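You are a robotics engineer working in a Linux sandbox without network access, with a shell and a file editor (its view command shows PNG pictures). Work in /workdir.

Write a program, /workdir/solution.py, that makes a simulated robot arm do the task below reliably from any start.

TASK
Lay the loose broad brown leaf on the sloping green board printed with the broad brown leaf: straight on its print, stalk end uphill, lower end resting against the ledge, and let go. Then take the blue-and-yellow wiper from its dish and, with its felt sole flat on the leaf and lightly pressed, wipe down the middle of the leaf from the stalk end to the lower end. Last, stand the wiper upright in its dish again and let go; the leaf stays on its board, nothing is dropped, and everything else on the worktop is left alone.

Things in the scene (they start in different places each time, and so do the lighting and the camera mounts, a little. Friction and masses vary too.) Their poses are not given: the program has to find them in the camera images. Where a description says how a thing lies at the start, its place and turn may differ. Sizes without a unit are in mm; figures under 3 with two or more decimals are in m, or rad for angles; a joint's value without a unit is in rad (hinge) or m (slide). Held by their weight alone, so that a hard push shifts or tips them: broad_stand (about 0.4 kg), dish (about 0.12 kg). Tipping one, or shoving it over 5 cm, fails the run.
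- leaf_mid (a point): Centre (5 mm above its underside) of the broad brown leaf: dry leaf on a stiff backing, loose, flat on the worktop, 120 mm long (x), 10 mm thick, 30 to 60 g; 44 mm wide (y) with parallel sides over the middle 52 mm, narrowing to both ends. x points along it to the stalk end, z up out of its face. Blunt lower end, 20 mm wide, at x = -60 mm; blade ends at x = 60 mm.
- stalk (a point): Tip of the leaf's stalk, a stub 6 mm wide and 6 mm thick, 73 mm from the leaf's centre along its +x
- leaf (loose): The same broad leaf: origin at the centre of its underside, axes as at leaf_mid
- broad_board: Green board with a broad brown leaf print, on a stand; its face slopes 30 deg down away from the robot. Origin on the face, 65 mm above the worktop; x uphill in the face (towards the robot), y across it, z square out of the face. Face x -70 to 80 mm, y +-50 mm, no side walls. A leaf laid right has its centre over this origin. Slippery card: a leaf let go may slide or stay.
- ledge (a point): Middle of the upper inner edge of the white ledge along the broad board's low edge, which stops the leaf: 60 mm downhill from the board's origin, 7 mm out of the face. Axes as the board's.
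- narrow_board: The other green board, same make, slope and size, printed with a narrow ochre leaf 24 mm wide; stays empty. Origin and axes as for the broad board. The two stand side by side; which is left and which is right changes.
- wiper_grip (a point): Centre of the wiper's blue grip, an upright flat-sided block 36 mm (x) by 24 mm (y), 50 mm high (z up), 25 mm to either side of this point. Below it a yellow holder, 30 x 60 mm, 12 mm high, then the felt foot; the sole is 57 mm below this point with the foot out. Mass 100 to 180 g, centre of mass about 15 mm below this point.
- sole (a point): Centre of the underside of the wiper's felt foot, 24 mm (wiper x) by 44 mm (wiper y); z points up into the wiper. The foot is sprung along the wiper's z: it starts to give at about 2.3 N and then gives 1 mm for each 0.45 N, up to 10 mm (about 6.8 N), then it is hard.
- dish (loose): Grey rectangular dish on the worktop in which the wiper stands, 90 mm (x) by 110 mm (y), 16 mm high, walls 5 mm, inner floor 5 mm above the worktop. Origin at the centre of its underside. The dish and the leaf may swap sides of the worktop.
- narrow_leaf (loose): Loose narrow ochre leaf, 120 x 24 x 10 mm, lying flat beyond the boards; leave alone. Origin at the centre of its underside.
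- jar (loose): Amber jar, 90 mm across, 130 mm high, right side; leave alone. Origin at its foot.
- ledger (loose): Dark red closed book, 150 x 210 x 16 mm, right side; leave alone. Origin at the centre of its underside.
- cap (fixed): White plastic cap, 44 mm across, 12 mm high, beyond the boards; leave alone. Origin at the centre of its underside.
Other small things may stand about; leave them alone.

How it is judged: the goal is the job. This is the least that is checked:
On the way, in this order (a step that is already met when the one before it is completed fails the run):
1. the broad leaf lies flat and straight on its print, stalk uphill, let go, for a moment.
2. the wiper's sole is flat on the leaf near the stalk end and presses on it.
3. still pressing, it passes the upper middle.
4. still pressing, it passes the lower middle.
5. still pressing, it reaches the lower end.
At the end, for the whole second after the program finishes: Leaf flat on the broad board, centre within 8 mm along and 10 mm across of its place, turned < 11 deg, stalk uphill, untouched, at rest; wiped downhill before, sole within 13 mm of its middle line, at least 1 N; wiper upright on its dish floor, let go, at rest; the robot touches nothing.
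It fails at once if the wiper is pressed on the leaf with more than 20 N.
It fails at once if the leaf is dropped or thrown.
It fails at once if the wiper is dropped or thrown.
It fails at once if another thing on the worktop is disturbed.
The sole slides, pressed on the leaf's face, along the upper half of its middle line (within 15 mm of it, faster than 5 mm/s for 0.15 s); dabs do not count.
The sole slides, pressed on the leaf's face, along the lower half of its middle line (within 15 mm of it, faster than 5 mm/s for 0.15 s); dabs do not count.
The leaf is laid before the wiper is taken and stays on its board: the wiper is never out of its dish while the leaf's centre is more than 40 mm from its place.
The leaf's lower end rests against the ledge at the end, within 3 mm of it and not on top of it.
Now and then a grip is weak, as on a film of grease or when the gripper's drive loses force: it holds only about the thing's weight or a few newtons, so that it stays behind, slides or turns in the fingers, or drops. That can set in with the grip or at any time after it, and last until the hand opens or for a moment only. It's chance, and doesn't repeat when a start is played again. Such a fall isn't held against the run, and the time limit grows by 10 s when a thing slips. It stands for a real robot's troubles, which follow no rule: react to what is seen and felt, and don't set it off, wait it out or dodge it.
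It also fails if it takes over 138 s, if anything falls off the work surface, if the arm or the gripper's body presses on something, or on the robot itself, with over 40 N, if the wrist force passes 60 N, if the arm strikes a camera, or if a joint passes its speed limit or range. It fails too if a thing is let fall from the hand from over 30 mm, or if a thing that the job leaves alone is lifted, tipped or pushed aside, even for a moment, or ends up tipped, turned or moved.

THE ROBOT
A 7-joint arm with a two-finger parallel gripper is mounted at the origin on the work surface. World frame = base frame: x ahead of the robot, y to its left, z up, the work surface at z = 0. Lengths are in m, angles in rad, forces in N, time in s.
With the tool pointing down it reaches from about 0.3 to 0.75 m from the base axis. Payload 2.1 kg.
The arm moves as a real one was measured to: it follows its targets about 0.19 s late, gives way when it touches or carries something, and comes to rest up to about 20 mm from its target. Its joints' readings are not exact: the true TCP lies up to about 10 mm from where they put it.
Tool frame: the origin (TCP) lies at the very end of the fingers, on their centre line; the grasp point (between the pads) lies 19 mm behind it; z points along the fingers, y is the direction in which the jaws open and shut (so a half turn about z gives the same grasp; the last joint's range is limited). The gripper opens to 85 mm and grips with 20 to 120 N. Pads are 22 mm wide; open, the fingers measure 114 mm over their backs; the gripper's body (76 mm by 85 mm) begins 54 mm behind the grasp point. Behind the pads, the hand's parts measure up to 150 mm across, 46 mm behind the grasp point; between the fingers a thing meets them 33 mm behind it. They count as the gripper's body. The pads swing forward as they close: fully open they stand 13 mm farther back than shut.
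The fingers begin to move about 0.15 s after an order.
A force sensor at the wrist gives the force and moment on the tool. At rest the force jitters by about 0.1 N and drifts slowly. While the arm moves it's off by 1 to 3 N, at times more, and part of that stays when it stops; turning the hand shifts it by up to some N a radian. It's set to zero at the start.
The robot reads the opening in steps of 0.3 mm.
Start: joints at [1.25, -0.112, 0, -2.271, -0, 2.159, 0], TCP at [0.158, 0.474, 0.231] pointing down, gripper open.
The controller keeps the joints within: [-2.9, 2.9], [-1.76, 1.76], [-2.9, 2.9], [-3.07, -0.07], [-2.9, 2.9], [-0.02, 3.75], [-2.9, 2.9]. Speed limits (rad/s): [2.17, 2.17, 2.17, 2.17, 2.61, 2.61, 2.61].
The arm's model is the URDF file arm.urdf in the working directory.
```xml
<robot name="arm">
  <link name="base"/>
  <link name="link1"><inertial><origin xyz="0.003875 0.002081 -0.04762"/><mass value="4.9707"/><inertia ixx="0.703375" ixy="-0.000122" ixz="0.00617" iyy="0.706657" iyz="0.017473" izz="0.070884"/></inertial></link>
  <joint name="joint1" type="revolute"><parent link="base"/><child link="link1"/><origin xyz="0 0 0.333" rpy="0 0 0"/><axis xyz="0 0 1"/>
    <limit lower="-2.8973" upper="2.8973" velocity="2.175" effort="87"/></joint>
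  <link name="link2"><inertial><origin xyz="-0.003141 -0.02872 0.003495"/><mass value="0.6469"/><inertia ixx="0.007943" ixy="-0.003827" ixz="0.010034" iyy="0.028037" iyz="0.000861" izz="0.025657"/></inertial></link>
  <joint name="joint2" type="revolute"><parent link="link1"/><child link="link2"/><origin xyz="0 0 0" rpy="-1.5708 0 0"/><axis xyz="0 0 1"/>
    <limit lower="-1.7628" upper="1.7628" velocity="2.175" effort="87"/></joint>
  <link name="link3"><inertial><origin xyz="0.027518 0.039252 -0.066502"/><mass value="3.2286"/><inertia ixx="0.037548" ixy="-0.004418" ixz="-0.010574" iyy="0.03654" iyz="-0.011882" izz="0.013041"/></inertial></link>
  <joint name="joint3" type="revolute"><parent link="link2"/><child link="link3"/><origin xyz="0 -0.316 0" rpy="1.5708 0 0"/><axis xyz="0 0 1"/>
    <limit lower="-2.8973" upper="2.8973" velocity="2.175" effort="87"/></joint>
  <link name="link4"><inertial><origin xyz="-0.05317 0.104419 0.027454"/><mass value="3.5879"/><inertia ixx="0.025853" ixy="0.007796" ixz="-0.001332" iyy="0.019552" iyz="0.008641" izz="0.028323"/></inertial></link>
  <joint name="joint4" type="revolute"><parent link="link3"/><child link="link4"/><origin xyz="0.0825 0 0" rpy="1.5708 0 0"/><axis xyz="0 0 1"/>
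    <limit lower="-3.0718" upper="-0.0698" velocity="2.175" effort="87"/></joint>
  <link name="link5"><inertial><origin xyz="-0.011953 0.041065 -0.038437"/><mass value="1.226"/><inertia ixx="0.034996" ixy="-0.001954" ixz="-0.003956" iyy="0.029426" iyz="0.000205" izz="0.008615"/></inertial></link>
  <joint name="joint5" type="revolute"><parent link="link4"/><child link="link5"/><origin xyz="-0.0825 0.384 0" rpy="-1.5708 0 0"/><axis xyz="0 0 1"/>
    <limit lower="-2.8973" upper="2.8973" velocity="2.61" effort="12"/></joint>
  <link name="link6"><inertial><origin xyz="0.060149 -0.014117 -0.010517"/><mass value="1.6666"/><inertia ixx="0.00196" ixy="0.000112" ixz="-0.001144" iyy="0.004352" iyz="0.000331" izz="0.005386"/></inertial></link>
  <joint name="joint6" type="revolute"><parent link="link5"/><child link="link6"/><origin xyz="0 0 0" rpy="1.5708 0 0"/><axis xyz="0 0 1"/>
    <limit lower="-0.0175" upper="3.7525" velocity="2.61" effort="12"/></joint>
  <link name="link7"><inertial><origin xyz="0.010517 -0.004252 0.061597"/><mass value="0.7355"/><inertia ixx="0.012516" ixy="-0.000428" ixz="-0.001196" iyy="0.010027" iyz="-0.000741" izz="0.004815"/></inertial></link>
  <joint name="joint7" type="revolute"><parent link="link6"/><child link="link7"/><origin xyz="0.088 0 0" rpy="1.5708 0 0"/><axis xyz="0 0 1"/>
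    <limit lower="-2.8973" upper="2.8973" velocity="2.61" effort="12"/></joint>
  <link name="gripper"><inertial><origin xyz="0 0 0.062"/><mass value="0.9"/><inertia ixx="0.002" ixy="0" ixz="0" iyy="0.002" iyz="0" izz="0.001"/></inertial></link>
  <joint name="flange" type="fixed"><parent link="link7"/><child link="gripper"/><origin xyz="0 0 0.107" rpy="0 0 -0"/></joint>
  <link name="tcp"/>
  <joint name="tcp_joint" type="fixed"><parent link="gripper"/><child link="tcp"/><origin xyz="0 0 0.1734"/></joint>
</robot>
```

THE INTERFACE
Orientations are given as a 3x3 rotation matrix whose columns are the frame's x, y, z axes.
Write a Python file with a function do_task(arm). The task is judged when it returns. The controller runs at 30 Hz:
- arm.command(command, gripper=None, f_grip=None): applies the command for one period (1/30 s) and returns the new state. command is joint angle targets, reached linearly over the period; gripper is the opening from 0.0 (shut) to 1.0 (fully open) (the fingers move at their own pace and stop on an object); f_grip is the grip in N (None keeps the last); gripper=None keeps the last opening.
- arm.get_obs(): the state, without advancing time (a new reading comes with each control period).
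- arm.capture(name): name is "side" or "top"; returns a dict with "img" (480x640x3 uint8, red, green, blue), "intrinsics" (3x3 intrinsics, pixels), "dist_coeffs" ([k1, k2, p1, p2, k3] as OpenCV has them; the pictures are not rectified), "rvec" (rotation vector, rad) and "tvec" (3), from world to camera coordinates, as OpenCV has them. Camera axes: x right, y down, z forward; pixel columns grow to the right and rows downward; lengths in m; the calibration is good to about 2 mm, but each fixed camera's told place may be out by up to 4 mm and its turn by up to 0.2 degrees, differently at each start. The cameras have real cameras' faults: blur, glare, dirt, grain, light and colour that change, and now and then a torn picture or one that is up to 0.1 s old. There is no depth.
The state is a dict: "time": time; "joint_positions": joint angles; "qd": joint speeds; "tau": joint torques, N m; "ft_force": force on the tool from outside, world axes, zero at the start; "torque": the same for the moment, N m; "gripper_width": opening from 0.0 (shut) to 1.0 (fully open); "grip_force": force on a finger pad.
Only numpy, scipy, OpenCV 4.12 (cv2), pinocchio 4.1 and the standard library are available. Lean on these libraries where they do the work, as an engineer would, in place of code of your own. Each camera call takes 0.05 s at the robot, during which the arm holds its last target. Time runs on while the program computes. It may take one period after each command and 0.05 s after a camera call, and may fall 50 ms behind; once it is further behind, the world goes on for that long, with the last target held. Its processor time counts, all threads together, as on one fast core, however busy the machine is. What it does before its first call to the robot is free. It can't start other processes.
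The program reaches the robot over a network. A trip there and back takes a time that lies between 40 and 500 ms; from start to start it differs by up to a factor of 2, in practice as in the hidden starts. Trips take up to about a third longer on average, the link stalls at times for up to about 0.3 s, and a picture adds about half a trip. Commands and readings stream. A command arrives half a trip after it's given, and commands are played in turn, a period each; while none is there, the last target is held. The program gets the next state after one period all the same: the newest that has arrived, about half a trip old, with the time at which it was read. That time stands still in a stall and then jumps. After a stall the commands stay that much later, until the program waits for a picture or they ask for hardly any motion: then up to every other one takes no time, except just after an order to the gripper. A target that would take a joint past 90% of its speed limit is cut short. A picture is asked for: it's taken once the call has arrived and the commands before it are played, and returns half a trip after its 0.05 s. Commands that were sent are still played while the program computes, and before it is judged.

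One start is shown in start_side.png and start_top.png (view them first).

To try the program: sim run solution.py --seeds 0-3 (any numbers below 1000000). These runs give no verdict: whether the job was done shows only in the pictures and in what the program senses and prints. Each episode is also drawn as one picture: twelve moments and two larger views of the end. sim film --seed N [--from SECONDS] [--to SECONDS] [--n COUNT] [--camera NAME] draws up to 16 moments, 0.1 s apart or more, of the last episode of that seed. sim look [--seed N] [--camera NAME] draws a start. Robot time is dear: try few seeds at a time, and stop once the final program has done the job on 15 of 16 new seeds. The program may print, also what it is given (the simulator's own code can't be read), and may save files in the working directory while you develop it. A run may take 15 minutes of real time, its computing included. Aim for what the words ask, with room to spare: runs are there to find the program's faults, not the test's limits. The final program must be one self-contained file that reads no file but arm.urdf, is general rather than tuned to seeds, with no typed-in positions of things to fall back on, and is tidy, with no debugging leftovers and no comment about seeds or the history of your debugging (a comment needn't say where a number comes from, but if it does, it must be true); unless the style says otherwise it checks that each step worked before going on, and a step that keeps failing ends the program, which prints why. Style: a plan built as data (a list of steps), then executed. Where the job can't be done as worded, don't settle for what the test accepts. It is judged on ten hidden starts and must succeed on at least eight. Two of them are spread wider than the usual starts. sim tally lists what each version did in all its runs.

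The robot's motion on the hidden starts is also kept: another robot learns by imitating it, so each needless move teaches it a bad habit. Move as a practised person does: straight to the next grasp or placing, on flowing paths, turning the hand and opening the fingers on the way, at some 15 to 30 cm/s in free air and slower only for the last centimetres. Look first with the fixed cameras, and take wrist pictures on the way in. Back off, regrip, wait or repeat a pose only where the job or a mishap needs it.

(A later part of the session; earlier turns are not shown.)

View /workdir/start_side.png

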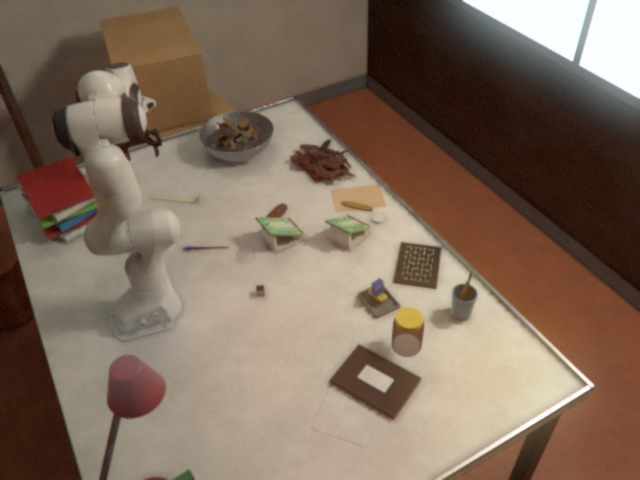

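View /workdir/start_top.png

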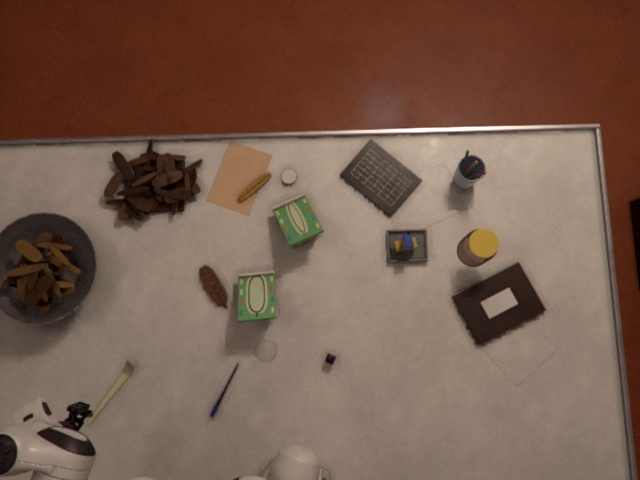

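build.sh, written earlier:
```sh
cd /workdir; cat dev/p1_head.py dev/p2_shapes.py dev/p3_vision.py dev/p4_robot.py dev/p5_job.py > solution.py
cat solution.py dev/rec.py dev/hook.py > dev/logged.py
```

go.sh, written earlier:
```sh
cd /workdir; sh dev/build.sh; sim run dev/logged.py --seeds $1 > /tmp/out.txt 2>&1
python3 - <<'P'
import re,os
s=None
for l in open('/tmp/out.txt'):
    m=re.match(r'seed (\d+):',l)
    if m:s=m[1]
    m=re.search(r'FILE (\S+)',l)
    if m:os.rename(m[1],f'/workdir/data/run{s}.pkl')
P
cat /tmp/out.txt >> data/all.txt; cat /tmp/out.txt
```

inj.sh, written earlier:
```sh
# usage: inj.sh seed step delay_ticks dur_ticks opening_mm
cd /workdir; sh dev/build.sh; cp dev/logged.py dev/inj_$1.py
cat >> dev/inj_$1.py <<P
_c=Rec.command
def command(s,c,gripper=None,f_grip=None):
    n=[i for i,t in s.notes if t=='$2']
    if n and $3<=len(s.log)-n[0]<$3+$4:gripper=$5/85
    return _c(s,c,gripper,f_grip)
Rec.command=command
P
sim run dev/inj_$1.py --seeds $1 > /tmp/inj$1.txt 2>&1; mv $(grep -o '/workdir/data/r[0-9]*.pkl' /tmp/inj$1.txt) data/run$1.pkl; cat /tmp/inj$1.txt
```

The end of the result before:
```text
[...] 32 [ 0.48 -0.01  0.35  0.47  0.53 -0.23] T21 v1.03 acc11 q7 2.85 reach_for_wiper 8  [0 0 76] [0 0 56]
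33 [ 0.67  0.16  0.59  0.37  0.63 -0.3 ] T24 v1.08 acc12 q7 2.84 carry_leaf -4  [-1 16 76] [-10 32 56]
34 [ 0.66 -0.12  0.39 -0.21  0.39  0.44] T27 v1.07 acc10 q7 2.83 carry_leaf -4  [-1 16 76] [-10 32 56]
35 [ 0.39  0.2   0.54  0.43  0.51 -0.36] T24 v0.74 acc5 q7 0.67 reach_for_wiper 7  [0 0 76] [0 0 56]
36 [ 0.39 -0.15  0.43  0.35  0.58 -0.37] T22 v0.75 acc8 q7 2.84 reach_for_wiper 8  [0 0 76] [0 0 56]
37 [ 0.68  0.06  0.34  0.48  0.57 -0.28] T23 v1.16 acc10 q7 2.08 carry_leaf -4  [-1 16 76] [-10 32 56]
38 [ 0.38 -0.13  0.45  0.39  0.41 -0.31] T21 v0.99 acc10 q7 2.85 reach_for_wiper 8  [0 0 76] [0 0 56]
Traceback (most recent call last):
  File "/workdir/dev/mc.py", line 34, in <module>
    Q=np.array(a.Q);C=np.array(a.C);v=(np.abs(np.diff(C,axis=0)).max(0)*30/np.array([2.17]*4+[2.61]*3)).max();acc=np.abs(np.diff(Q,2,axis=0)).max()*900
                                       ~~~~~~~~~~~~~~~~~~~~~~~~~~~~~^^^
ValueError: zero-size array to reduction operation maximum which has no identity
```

```bash
cd /workdir && sh dev/build.sh; wc -l solution.py dev/p*.py; cat dev/p1_head.py dev/p2_shapes.py
```

```bash
cd /workdir && cat dev/p3_vision.py
```

```bash
cd /workdir && cat dev/p4_robot.py
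```

```bash
cd /workdir && cat dev/p5_job.py
```

```bash
cd /workdir && cat dev/mc.py dev/hook.py dev/go.sh dev/inj.sh dev/rec.py; sim tally
```

```text
  1220 solution.py
    61 dev/p1_head.py
   101 dev/p2_shapes.py
   294 dev/p3_vision.py
   220 dev/p4_robot.py
   544 dev/p5_job.py
    17 dev/plot.py
  2457 total
"""Lay the broad leaf on its board, wipe it down, and stand the wiper back in its dish.

The job is the list PLAN at the end of this file. Things, and the hand itself, are located by
fitting drawn models to the camera pictures; surfaces and the ledge are found by touch.
"""
from collections import Counter, deque, namedtuple
from copy import copy
from itertools import product

import cv2
import numpy as np
import pinocchio as pin
from scipy.interpolate import BSpline, CubicHermiteSpline
from scipy.linalg import null_space
from scipy.ndimage import uniform_filter1d
from scipy.optimize import least_squares, lsq_linear
from scipy.spatial.transform import Rotation

cv2.setNumThreads(1)

MM = 1e-3
DEG = np.pi / 180
DT = 1 / 30
UP = np.array([0.0, 0.0, 1.0])


class StepFailed(Exception):
    """A step did not have its intended effect."""


def require(condition, complaint):
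    if not condition:
        raise StepFailed(complaint)


def pose(xyz=(0, 0, 0), yaw=0.0, pitch=0.0, roll=0.0):
    return pin.SE3(pin.rpy.rpyToMatrix(float(roll), float(pitch), float(yaw)), np.array(xyz, float))


def shifted(frame, offset):
    """The frame moved by an offset given in world axes."""
    return pin.SE3(frame.rotation, frame.translation + offset)


def apply(frame, points):
    return points @ frame.rotation.T + frame.translation


def heading(frame):
    """Yaw of a frame, taken from its y axis so that pitch does not affect it."""
    return np.arctan2(-frame.rotation[0, 1], frame.rotation[1, 1])


def pitch_of(frame):
    return np.arctan2(frame.rotation[0, 2], frame.rotation[2, 2])


def wrap(angle):
    return (angle + np.pi) % (2 * np.pi) - np.pi


# ---------------------------------------------------------------------------------------------
# Shapes. A model is a list of (colour name, corners of a convex solid), drawn first to last.
# The helpers take mm and give m.
# ---------------------------------------------------------------------------------------------

def box(x0, x1, y0, y1, z0, z1):
    return MM * np.array(list(product((x0, x1), (y0, y1), (z0, z1))), float)


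def slab(half_outline, z0=0, z1=0):
    """An outline, mirrored about the x axis and extruded."""
    return MM * np.array([(x, side * y, z) for x, y in half_outline for side in (1, -1) for z in (z0, z1)], float)


def drum(radius, z0, z1):
    return slab([(radius * np.cos(a), radius * np.sin(a)) for a in np.linspace(0, np.pi, 7)], z0, z1)


def placed(model, frame):
    return [(colour, apply(frame, corners)) for colour, corners in model]


def unshaded(model):
    """The model without separate colours for its upper faces, for drawing it from any side."""
    return [(colour, corners) for colour, corners in model if np.ptp(corners[:, 2]) > 0]


def corners_of(model):
    return np.vstack([corners for _, corners in model])


def board_model(half_outline):
    def grown(by):
        return [(x * (1 + by / 90), y + by) for x, y in half_outline]

    model = [("edge", box(-70, 80, -50, 50, -6, 0)), ("green", box(-70, 80, -50, 50, 0, 0)),
             ("pale", slab(grown(6.5))), ("ink", slab(half_outline)), ("pale", slab(grown(-3))),
             ("ink", box(60, 73, -1.5, 1.5, 0, 0))]
    for y, colours in ((-41, ("yellow", "pale", "red", "blue")), (41, ("pale", "red", "blue", "yellow"))):
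        model += [(c, box(x - 9, x + 9, y - 3.5, y + 3.5, 0, 0)) for x, c in zip((-46, -12, 22, 56), colours)]
    return model + [("ledge side", box(-68, -60, -50, 50, 0, 7)), ("ledge", box(-68, -60, -50, 50, 7, 7))]


def tip_setback(opening):
    """How far the finger tips stand behind the TCP: each pad swings on a link 57.5 mm long."""
    return 57.2 * MM - np.sqrt((57.5 * MM) ** 2 - (opening / 2 - 5.5 * MM) ** 2)


def hand_model(opening):
    """The finger on the -y side, the finger on the +y side and the body, in the hand frame.

    The hand frame is the tool frame turned half a turn about y, so that z points up the hand.
    """
    def bar(half_depth, *joints):
        return MM * np.array([(x, y + 6.5 * np.cos(a), z + 6.5 * np.sin(a)) for x in (-half_depth, half_depth)
                              for y, z in joints for a in np.arange(6) * np.pi / 3])

    gap, tip = opening / 2 / MM, tip_setback(opening) / MM
    pin_joint, knuckle, crank = (gap + 8, tip + 45), (gap + 26, tip + 51), (57 + gap / 7, 89 + gap / 1.9)
    finger = [np.vstack([box(-11, 11, gap, gap + 7, tip, tip + 40), box(-8, 8, gap, gap + 13, tip + 7, tip + 40)]),
              bar(13, pin_joint, knuckle), bar(13, knuckle, crank), bar(18, pin_joint, (13, 102)),
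              bar(6, crank, (30, 108))]
    body = [np.vstack([box(-13, 13, -16, 16, 73, 126), box(-10, 10, -40, 40, 100, 126)]), drum(37.5, 126, 173)]
    colours = ["pad"] + 4 * ["finger"]
    return [[(f"{colour} {side}", part * [1, side, 1]) for colour, part in zip(colours, finger)]
            for side in (-1, 1)] + [[("body", part) for part in body]]


BROAD_OUTLINE = [(-60, 10), (-52, 15.5), (-40, 20), (-26, 22), (26, 22), (40, 19), (52, 12.5), (60, 4)]
NARROW_OUTLINE = [(-60, 4), (-40, 9.5), (-15, 12), (15, 12), (40, 9), (60, 3)]
BROAD_BOARD = board_model(BROAD_OUTLINE)
NARROW_BOARD = board_model(NARROW_OUTLINE)
LEAF = [("stalk", box(58, 73, -3, 3, 0, 6)), ("leaf side", slab(BROAD_OUTLINE, 0, 10)),
        ("leaf", slab(BROAD_OUTLINE, 10, 10))]
NARROW_LEAF = [("leaf side", slab(NARROW_OUTLINE, 0, 10)), ("leaf", slab(NARROW_OUTLINE, 10, 10))]
JAR = [("glass", drum(45, 0, 130)), ("lid", drum(45, 130, 130))]
# The wiper's origin is the centre of its sole.
WIPER = [("felt", box(-12, 12, -22, 22, 0, 10)), ("felt", box(-4, 4, -14, 14, 10, 20)),
         ("holder side", box(-15, 15, -30, 30, 20, 32)), ("holder", box(-15, 15, -30, 30, 32, 32)),
         ("grip side", box(-18, 18, -12, 12, 32, 82)), ("grip", box(-18, 18, -12, 12, 82, 82))]
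# The arm's last link and the bulge on its side, in the hand frame.
WRIST = [("wrist", drum(32, 173, 183)), ("wrist", drum(44, 183, 230))]
WRIST_BULGE = apply(pose(yaw=135 * DEG), box(25, 94, -33, 33, 178, 225))

SLOPE = 30 * DEG
BOARD_HEIGHT = 65 * MM
LEAF_THICKNESS = 10 * MM
JAR_HEIGHT = 130 * MM
DISH_FLOOR = 5 * MM
FULL_OPENING = 85 * MM
PAD_SETBACK = 19 * MM

# width: between the pads; pinch: height on the thing at which the pads hold it.
Thing = namedtuple("Thing", "name model width pinch mass")
THE_LEAF = Thing("leaf", unshaded(LEAF), 44 * MM, 6 * MM, 0.045)
THE_WIPER = Thing("wiper", unshaded(WIPER), 24 * MM, 61 * MM, 0.14)
THE_WIPER_SIDEWAYS = Thing("wiper", placed(unshaded(WIPER), pose(yaw=90 * DEG)), 36 * MM, 61 * MM, 0.14)
# A toppled wiper rests on a narrow face of its grip, or on the grip's top edge and one end of the holder.
TOPPLED = [(THE_WIPER, 90 * DEG), (THE_WIPER_SIDEWAYS, 110 * DEG)]
```

```text
# ---------------------------------------------------------------------------------------------
# Vision
# ---------------------------------------------------------------------------------------------

# Pictures are kept as brightness, red-green and yellow-blue.
CHANNELS = np.array([[1 / 3, 1 / 3, 1 / 3], [1.0, -1.0, 0.0], [0.4, 0.4, -0.8]])
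# The wiper's parts are drawn towards their usual colours, so that they cannot stand in for other things.
KNOWN_COLOURS = {"grip": (85, -10, -45), "holder": (110, 15, 50), "felt": (75, 0, 0)}
KNOWN_WEIGHT = 3.0
MAP_CELL = 3 * MM
MAP_X = np.arange(0.12, 0.90, MAP_CELL)
MAP_Y = np.arange(-0.75, 0.75, MAP_CELL)
REACH = (0.25, 0.85)

# misfit: the share of the picture's variance that the model leaves unexplained;
# doubt: a covariance of the values, from how far they can move before the misfit grows by 4 %.
Fit = namedtuple("Fit", "values pose misfit doubt")


class View:
    """One picture, balanced so that the worktop is grey, with its camera."""

    def __init__(self, shot):
        self.matrix = np.asarray(shot["intrinsics"], float)
        self.distortion = np.asarray(shot["dist_coeffs"], float)
        self.rvec = np.array(shot["rvec"], float).ravel()
        self.tvec = np.array(shot["tvec"], float).ravel()
        self.turn = cv2.Rodrigues(self.rvec)[0]
        image = shot["img"].astype(np.float32)
        worktop = np.median(self.ground_map(image, 0.0)[20:200:4, 100:400:4].reshape(-1, 3), axis=0)
        self.image = cv2.transform(image, CHANNELS * 170 / np.maximum(worktop, 1))
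        self.hidden = np.zeros(image.shape[:2], np.uint8)

    @property
    def eye(self):
        return -self.turn.T @ self.tvec

    def move_camera(self, shift):
        self.tvec = self.tvec - self.turn @ shift

    def project(self, points):
        return cv2.projectPoints(points, self.rvec, self.tvec, self.matrix, self.distortion)[0][:, 0]

    def silhouette(self, points):
        mask = np.zeros_like(self.hidden)
        return cv2.fillConvexPoly(mask, cv2.convexHull(np.round(self.project(points)).astype(np.int32)), 1)

    def hide(self, solids):
        """Leave the pixels of these solids out of all fits."""
        for points in solids:
            self.hidden = self.hidden | self.silhouette(points)

    def without(self, model):
        """A copy in which a thing's pixels are filled in from those around it."""
        view, mask = copy(self), cv2.dilate(self.silhouette(corners_of(model)), np.ones((5, 5)))
        view.image = cv2.merge([cv2.inpaint(plane, mask, 3, cv2.INPAINT_NS) for plane in cv2.split(self.image)])
        return view

    def ground_map(self, image, height):
        """The picture laid out on a level plane; rows follow MAP_X and columns MAP_Y."""
        corner = self.turn @ [MAP_X[0], MAP_Y[0], height] + self.tvec
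        warp = self.matrix @ np.c_[self.turn[:, 1] * MAP_CELL, self.turn[:, 0] * MAP_CELL, corner]
        return cv2.warpPerspective(image, warp, (len(MAP_Y), len(MAP_X)), borderMode=cv2.BORDER_REPLICATE,
                                   flags=cv2.INTER_LINEAR | cv2.WARP_INVERSE_MAP)

    def search(self, feature, height, corners, yaws, count):
        """The places (x, y, yaw) within reach where this outline stands out most in a feature image."""
        ground = self.ground_map(feature, height)
        half = int(np.abs(corners[:, :2]).max() / MAP_CELL) + 7
        scores = []
        for yaw in yaws:
            outline = apply(pose(yaw=yaw), corners)[:, 1::-1] / MAP_CELL + half
            inside = np.zeros((2 * half + 1,) * 2, np.float32)
            cv2.fillConvexPoly(inside, cv2.convexHull(np.round(outline).astype(np.int32)), 1.0)
            around = cv2.dilate(inside, np.ones((9, 9))) - inside
            scores.append(cv2.filter2D(ground, -1, inside / inside.sum() - around / around.sum()))
        best = np.max(scores, axis=0)
        radius = np.hypot(MAP_X[:, None], MAP_Y)
        best[(radius < REACH[0]) | (radius > REACH[1])] = 0
        places = []
        for _ in range(count):
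            row, column = np.unravel_index(best.argmax(), best.shape)
            places.append((MAP_X[row], MAP_Y[column], yaws[np.argmax([s[row, column] for s in scores])]))
            cv2.circle(best, (int(column), int(row)), half, 0.0, -1)
        return places


class Patch:
    """The part of a view around a model, in which drawings of the model are compared with it.

    Colours are solved for. Behind the model lies a smooth shade and, if given, an earlier view.
    A snug patch follows the model's outline instead of its bounding box.
    """

    def __init__(self, view, model, brightness=0.4, margin=5, earlier=None, snug=False):
        self.view = view
        pixels = view.project(corners_of(model))
        size = np.array(view.hidden.shape[::-1])
        low = np.clip(pixels.min(0) - margin, 0, size - 8).astype(int)
        high = np.clip(pixels.max(0) + margin + 1, low + 8, size).astype(int)
        window = np.s_[low[1]:high[1], low[0]:high[0]]
        self.shape = view.hidden[window].shape
        visible = view.hidden[window] == 0
        if snug:
            visible &= cv2.dilate(view.silhouette(corners_of(model))[window], np.ones((3, 3)), iterations=margin) > 0
        self.visible = np.float32(visible.ravel())
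        self.gains = np.array([brightness, 1, 1])
        self.seen = view.image[window].reshape(-1, 3) * self.gains * self.visible[:, None]
        mean = self.seen.sum(0) / max(self.visible.sum(), 1)
        self.variance = 1 + self.visible @ np.sum((self.seen - mean) ** 2, axis=1)
        rows, columns = np.mgrid[window]
        self.grid = np.float32([columns.ravel(), rows.ravel(), np.ones(rows.size)])
        self.backdrop = self.grid - np.float32([[columns.mean()], [rows.mean()], [0]])
        if earlier is not None:
            self.backdrop = np.vstack([self.backdrop, earlier.image[window].reshape(-1, 3).T])

    def cover(self, pixels):
        """The share of each pixel that lies inside the hull of these points."""
        hull = cv2.convexHull(pixels.astype(np.float32))[:, 0]
        edges = np.concatenate([hull[1:], hull[:1]]) - hull
        inward = edges[:, ::-1] * np.float32([-1, 1]) / (np.hypot(*edges.T)[:, None] + 1e-9)
        lines = np.column_stack([inward, 0.5 - (inward * hull).sum(1)])
        return (lines @ self.grid).min(0).clip(0, 1)

    def compare(self, model):
        """What is left of the picture after the drawing is taken away in the colours that fit best."""
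        pixels = self.view.project(corners_of(model))
        ends = np.cumsum([len(corners) for _, corners in model])
        layers, free = {}, np.ones(len(self.seen), np.float32)
        for (colour, _), part in zip(model[::-1], np.split(pixels, ends[:-1])[::-1]):
            share = free * self.cover(part)
            layers[colour] = layers.get(colour, 0) + share
            free = free - share
        soft = [cv2.GaussianBlur(layer.reshape(self.shape), (5, 5), 0.8).ravel() for layer in layers.values()]
        basis = np.vstack([soft, self.backdrop * (1 - np.sum(soft, axis=0))]).astype(float) * self.visible
        known = [(i, KNOWN_COLOURS[name.split()[0]]) for i, name in enumerate(layers) if name.split()[0] in KNOWN_COLOURS]
        basis = np.hstack([basis, KNOWN_WEIGHT * np.eye(len(basis))[:, [i for i, _ in known]]])
        seen = np.vstack([self.seen, *(KNOWN_WEIGHT * self.gains * colour for _, colour in known)])
        colours = np.linalg.solve(basis @ basis.T + 0.01 * np.eye(len(basis)), basis @ seen)
        return (seen - basis.T @ colours).ravel()


def best_of(patches, draw, guesses):
    return min(guesses, key=lambda values: sum(np.sum(p.compare(draw(values)[1]) ** 2) for p in patches))


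def fit(patches, draw, start, spread):
    """Adjust the values given to draw() until its model matches the patches.

    draw(values) returns (pose, model); spread is how far each value may well be from its start.
    """
    start, spread = np.array(start, float), np.array(spread, float)

    def residuals(steps):
        model = draw(start + (steps - 1) * spread)[1]
        return np.concatenate([patch.compare(model) for patch in patches] + [20 * (steps - 1)])

    result = least_squares(residuals, np.ones(len(start)), diff_step=0.03, max_nfev=9, ftol=3e-3)
    values = start + (result.x - 1) * spread
    misfit = 2 * result.cost / sum(patch.variance for patch in patches)
    doubt = 0.08 * result.cost * np.linalg.inv(result.jac.T @ result.jac) * np.outer(spread, spread)
    return Fit(values, draw(values)[0], misfit, doubt)


def standing(model, surface, under=()):
    """A draw() for (x, y, yaw) of a thing that rests on a surface."""
    def draw(values):
        frame = surface * pose([values[0], values[1], 0], values[2])
        return frame, [*under, *placed(model, frame)]
    return draw


PLACE_SPREAD = [10 * MM, 10 * MM, 0.2]
WORKTOP = pose()


def board_pose(x, y, yaw):
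    return pose([x, y, BOARD_HEIGHT], yaw, -SLOPE)


def fit_board(view, model, start):
    def draw(values):
        frame = board_pose(*values)
        return frame, placed(model, frame)

    return fit([Patch(view, draw(start)[1], brightness=0.25, margin=4)], draw, start, PLACE_SPREAD)


def find_boards(top):
    """The fits of the broad and of the narrow board."""
    green = np.clip(np.minimum(-top.image[..., 1], top.image[..., 2]), 0, 12)
    places = top.search(green, BOARD_HEIGHT, box(-54, 66, -50, 50, 0, 0), np.pi + np.linspace(-0.6, 0.6, 7), 2)
    fits = [[fit_board(top, model, place) for model in (BROAD_BOARD, NARROW_BOARD)] for place in places]
    pairs = [(fits[0][0], fits[1][1]), (fits[1][0], fits[0][1])]
    broad, narrow = min(pairs, key=lambda pair: pair[0].misfit * pair[1].misfit)
    require(max(broad.misfit, narrow.misfit) < 0.45, "the two green boards were not found")
    return broad, narrow


def brownness(view):
    brightness, red = view.image[..., 0], view.image[..., 1]
    ambient = cv2.medianBlur(np.uint8(np.clip(brightness, 1, 255)), 61)
    return np.clip((1 - brightness / ambient) / 0.3, 0, 1) * np.clip(red / 10, 0, 1) * (view.hidden == 0)


def fit_leaf(views, start, surface=WORKTOP, under=()):
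    """Fit the leaf both ways round and keep the better."""
    draw = standing(LEAF, surface, under)
    starts = [np.array(start), np.add(start, [0, 0, np.pi])]
    patches = [Patch(view, draw(starts[0])[1] + draw(starts[1])[1], brightness=0.8, margin=3) for view in views]
    return min((fit(patches, draw, s, PLACE_SPREAD) for s in starts), key=lambda found: found.misfit)


def find_leaf_on(view, model, board, either_way):
    """Returns the board's pose, fitted afresh, and the pose of the leaf on it or None if it is empty."""
    def draw(values):
        frame = board_pose(*values[:3])
        return standing(LEAF, frame, placed(model, frame))(values[3:])

    spots = MM * np.array(list(product(range(-70, 96, 3), range(-66, 67, 3), [10])), float)
    columns, rows = np.round(view.project(apply(board, spots))).astype(int).T
    red = np.where(view.hidden, -np.inf, cv2.blur(view.image[..., 1], (3, 3)))[rows, columns]
    reddest = np.median(spots[np.argsort(-red)[:400], :2], axis=0)
    known = [*board.translation[:2], heading(board)]
    patches = [Patch(view, placed(model + LEAF, board), brightness=0.25, margin=1, snug=True)]
    askew = best_of(patches, draw, [(*known, *reddest, yaw) for yaw in np.arange(-4, 4) * np.pi / 8])
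    spread = [4 * MM, 4 * MM, 0.05] + PLACE_SPREAD
    found = min((fit(patches, draw, start, spread) for start in (askew, (*known, 0, 0, 0))), key=lambda f: f.misfit)
    empty = fit(patches, lambda values: (None, placed(model, board_pose(*values))), known, spread[:3])
    if not found.misfit < 0.75 * empty.misfit:
        return board, None
    board = board_pose(*found.values[:3])
    if either_way:
        found = fit_leaf([view], found.values[3:], board, placed(model, board))
    return board, found.pose


def find_loose_leaf(top):
    """The fit of what on the worktop looks most like the broad leaf, and more so than like the narrow one."""
    broad, narrow = standing(LEAF[1:], WORKTOP), standing(NARROW_LEAF, WORKTOP)
    fits = []
    for place in top.search(brownness(top), LEAF_THICKNESS, LEAF[1][1], np.arange(12) * np.pi / 12, 4):
        patches = [Patch(top, broad(place)[1], brightness=0.8)]
        found = fit(patches, broad, place, PLACE_SPREAD)
        if found.misfit < 0.25 and found.misfit < fit(patches, narrow, found.values, PLACE_SPREAD).misfit:
            fits.append(found)
    require(fits, "the broad leaf was not found")
    return min(fits, key=lambda found: found.misfit)


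def blue_and_yellow(view):
    red, yellow = view.image[..., 1], view.image[..., 2]
    return np.clip(-yellow - 0.5 * np.abs(red), 0, 40), np.clip(yellow - np.abs(red), 0, 40)


def find_blue_grip(top):
    """Where (x, y) there is something blue beside something yellow."""
    blue, yellow = blue_and_yellow(top)
    beside_yellow = cv2.dilate(cv2.blur(yellow, (3, 3)), np.ones((21, 21))).clip(0, 15)
    return top.search(blue * beside_yellow, 65 * MM, WIPER[-1][1], np.arange(6) * np.pi / 6, 1)[0][:2]


def fit_wiper(views, near, bare_views=None):
    """The wiper's fit around a place (x, y), and as which Thing to grip it.

    It is taken to stand, unless views of the scene without it are given; then it may also lie toppled.
    """
    def fit_resting(model, rest, yaws, offsets):
        def draw(values):
            frame = pose([values[0], values[1], 0], values[2]) * rest
            return frame, placed(model, frame)

        guesses = [np.add([*near, 0], step) for step in product(offsets, offsets, yaws)]
        rough = fit(patches, draw, best_of(patches, draw, guesses), PLACE_SPREAD).values
        return fit(patches, draw, best_of(patches, draw, [(*rough[:2], yaw) for yaw in yaws]), PLACE_SPREAD)

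    room = placed([("", drum(62, 0, 50) if bare_views else drum(34, 0, 50)), WIPER[-1]], pose([*near, 0]))
    patches = [Patch(view, room, brightness=0.12, margin=4, earlier=bare)
               for view, bare in zip(views, bare_views or [None] * len(views))]
    upright = fit_resting(WIPER, pose([0, 0, DISH_FLOOR]), np.pi + np.arange(-6, 6) * np.pi / 12, [0])
    rated = [(0.85 * upright.misfit, upright, THE_WIPER)]
    for thing, pitch in TOPPLED if bare_views else []:
        rest = pose(pitch=pitch) * pose([0, 0, -thing.pinch])
        rest = shifted(rest, -apply(rest, corners_of(thing.model))[:, 2].min() * UP)
        found = fit_resting(thing.model, rest, np.arange(12) * np.pi / 6, np.array([-16, -8, 0, 8, 16]) * MM)
        rated.append((found.misfit, found, thing))
    return min(rated, key=lambda entry: entry[0])[1:]


def find_jar(top):
    x, y, _ = top.search(blue_and_yellow(top)[1], JAR_HEIGHT, JAR[1][1], [0.0], 1)[0]
    return pose([x, y, 0])
```

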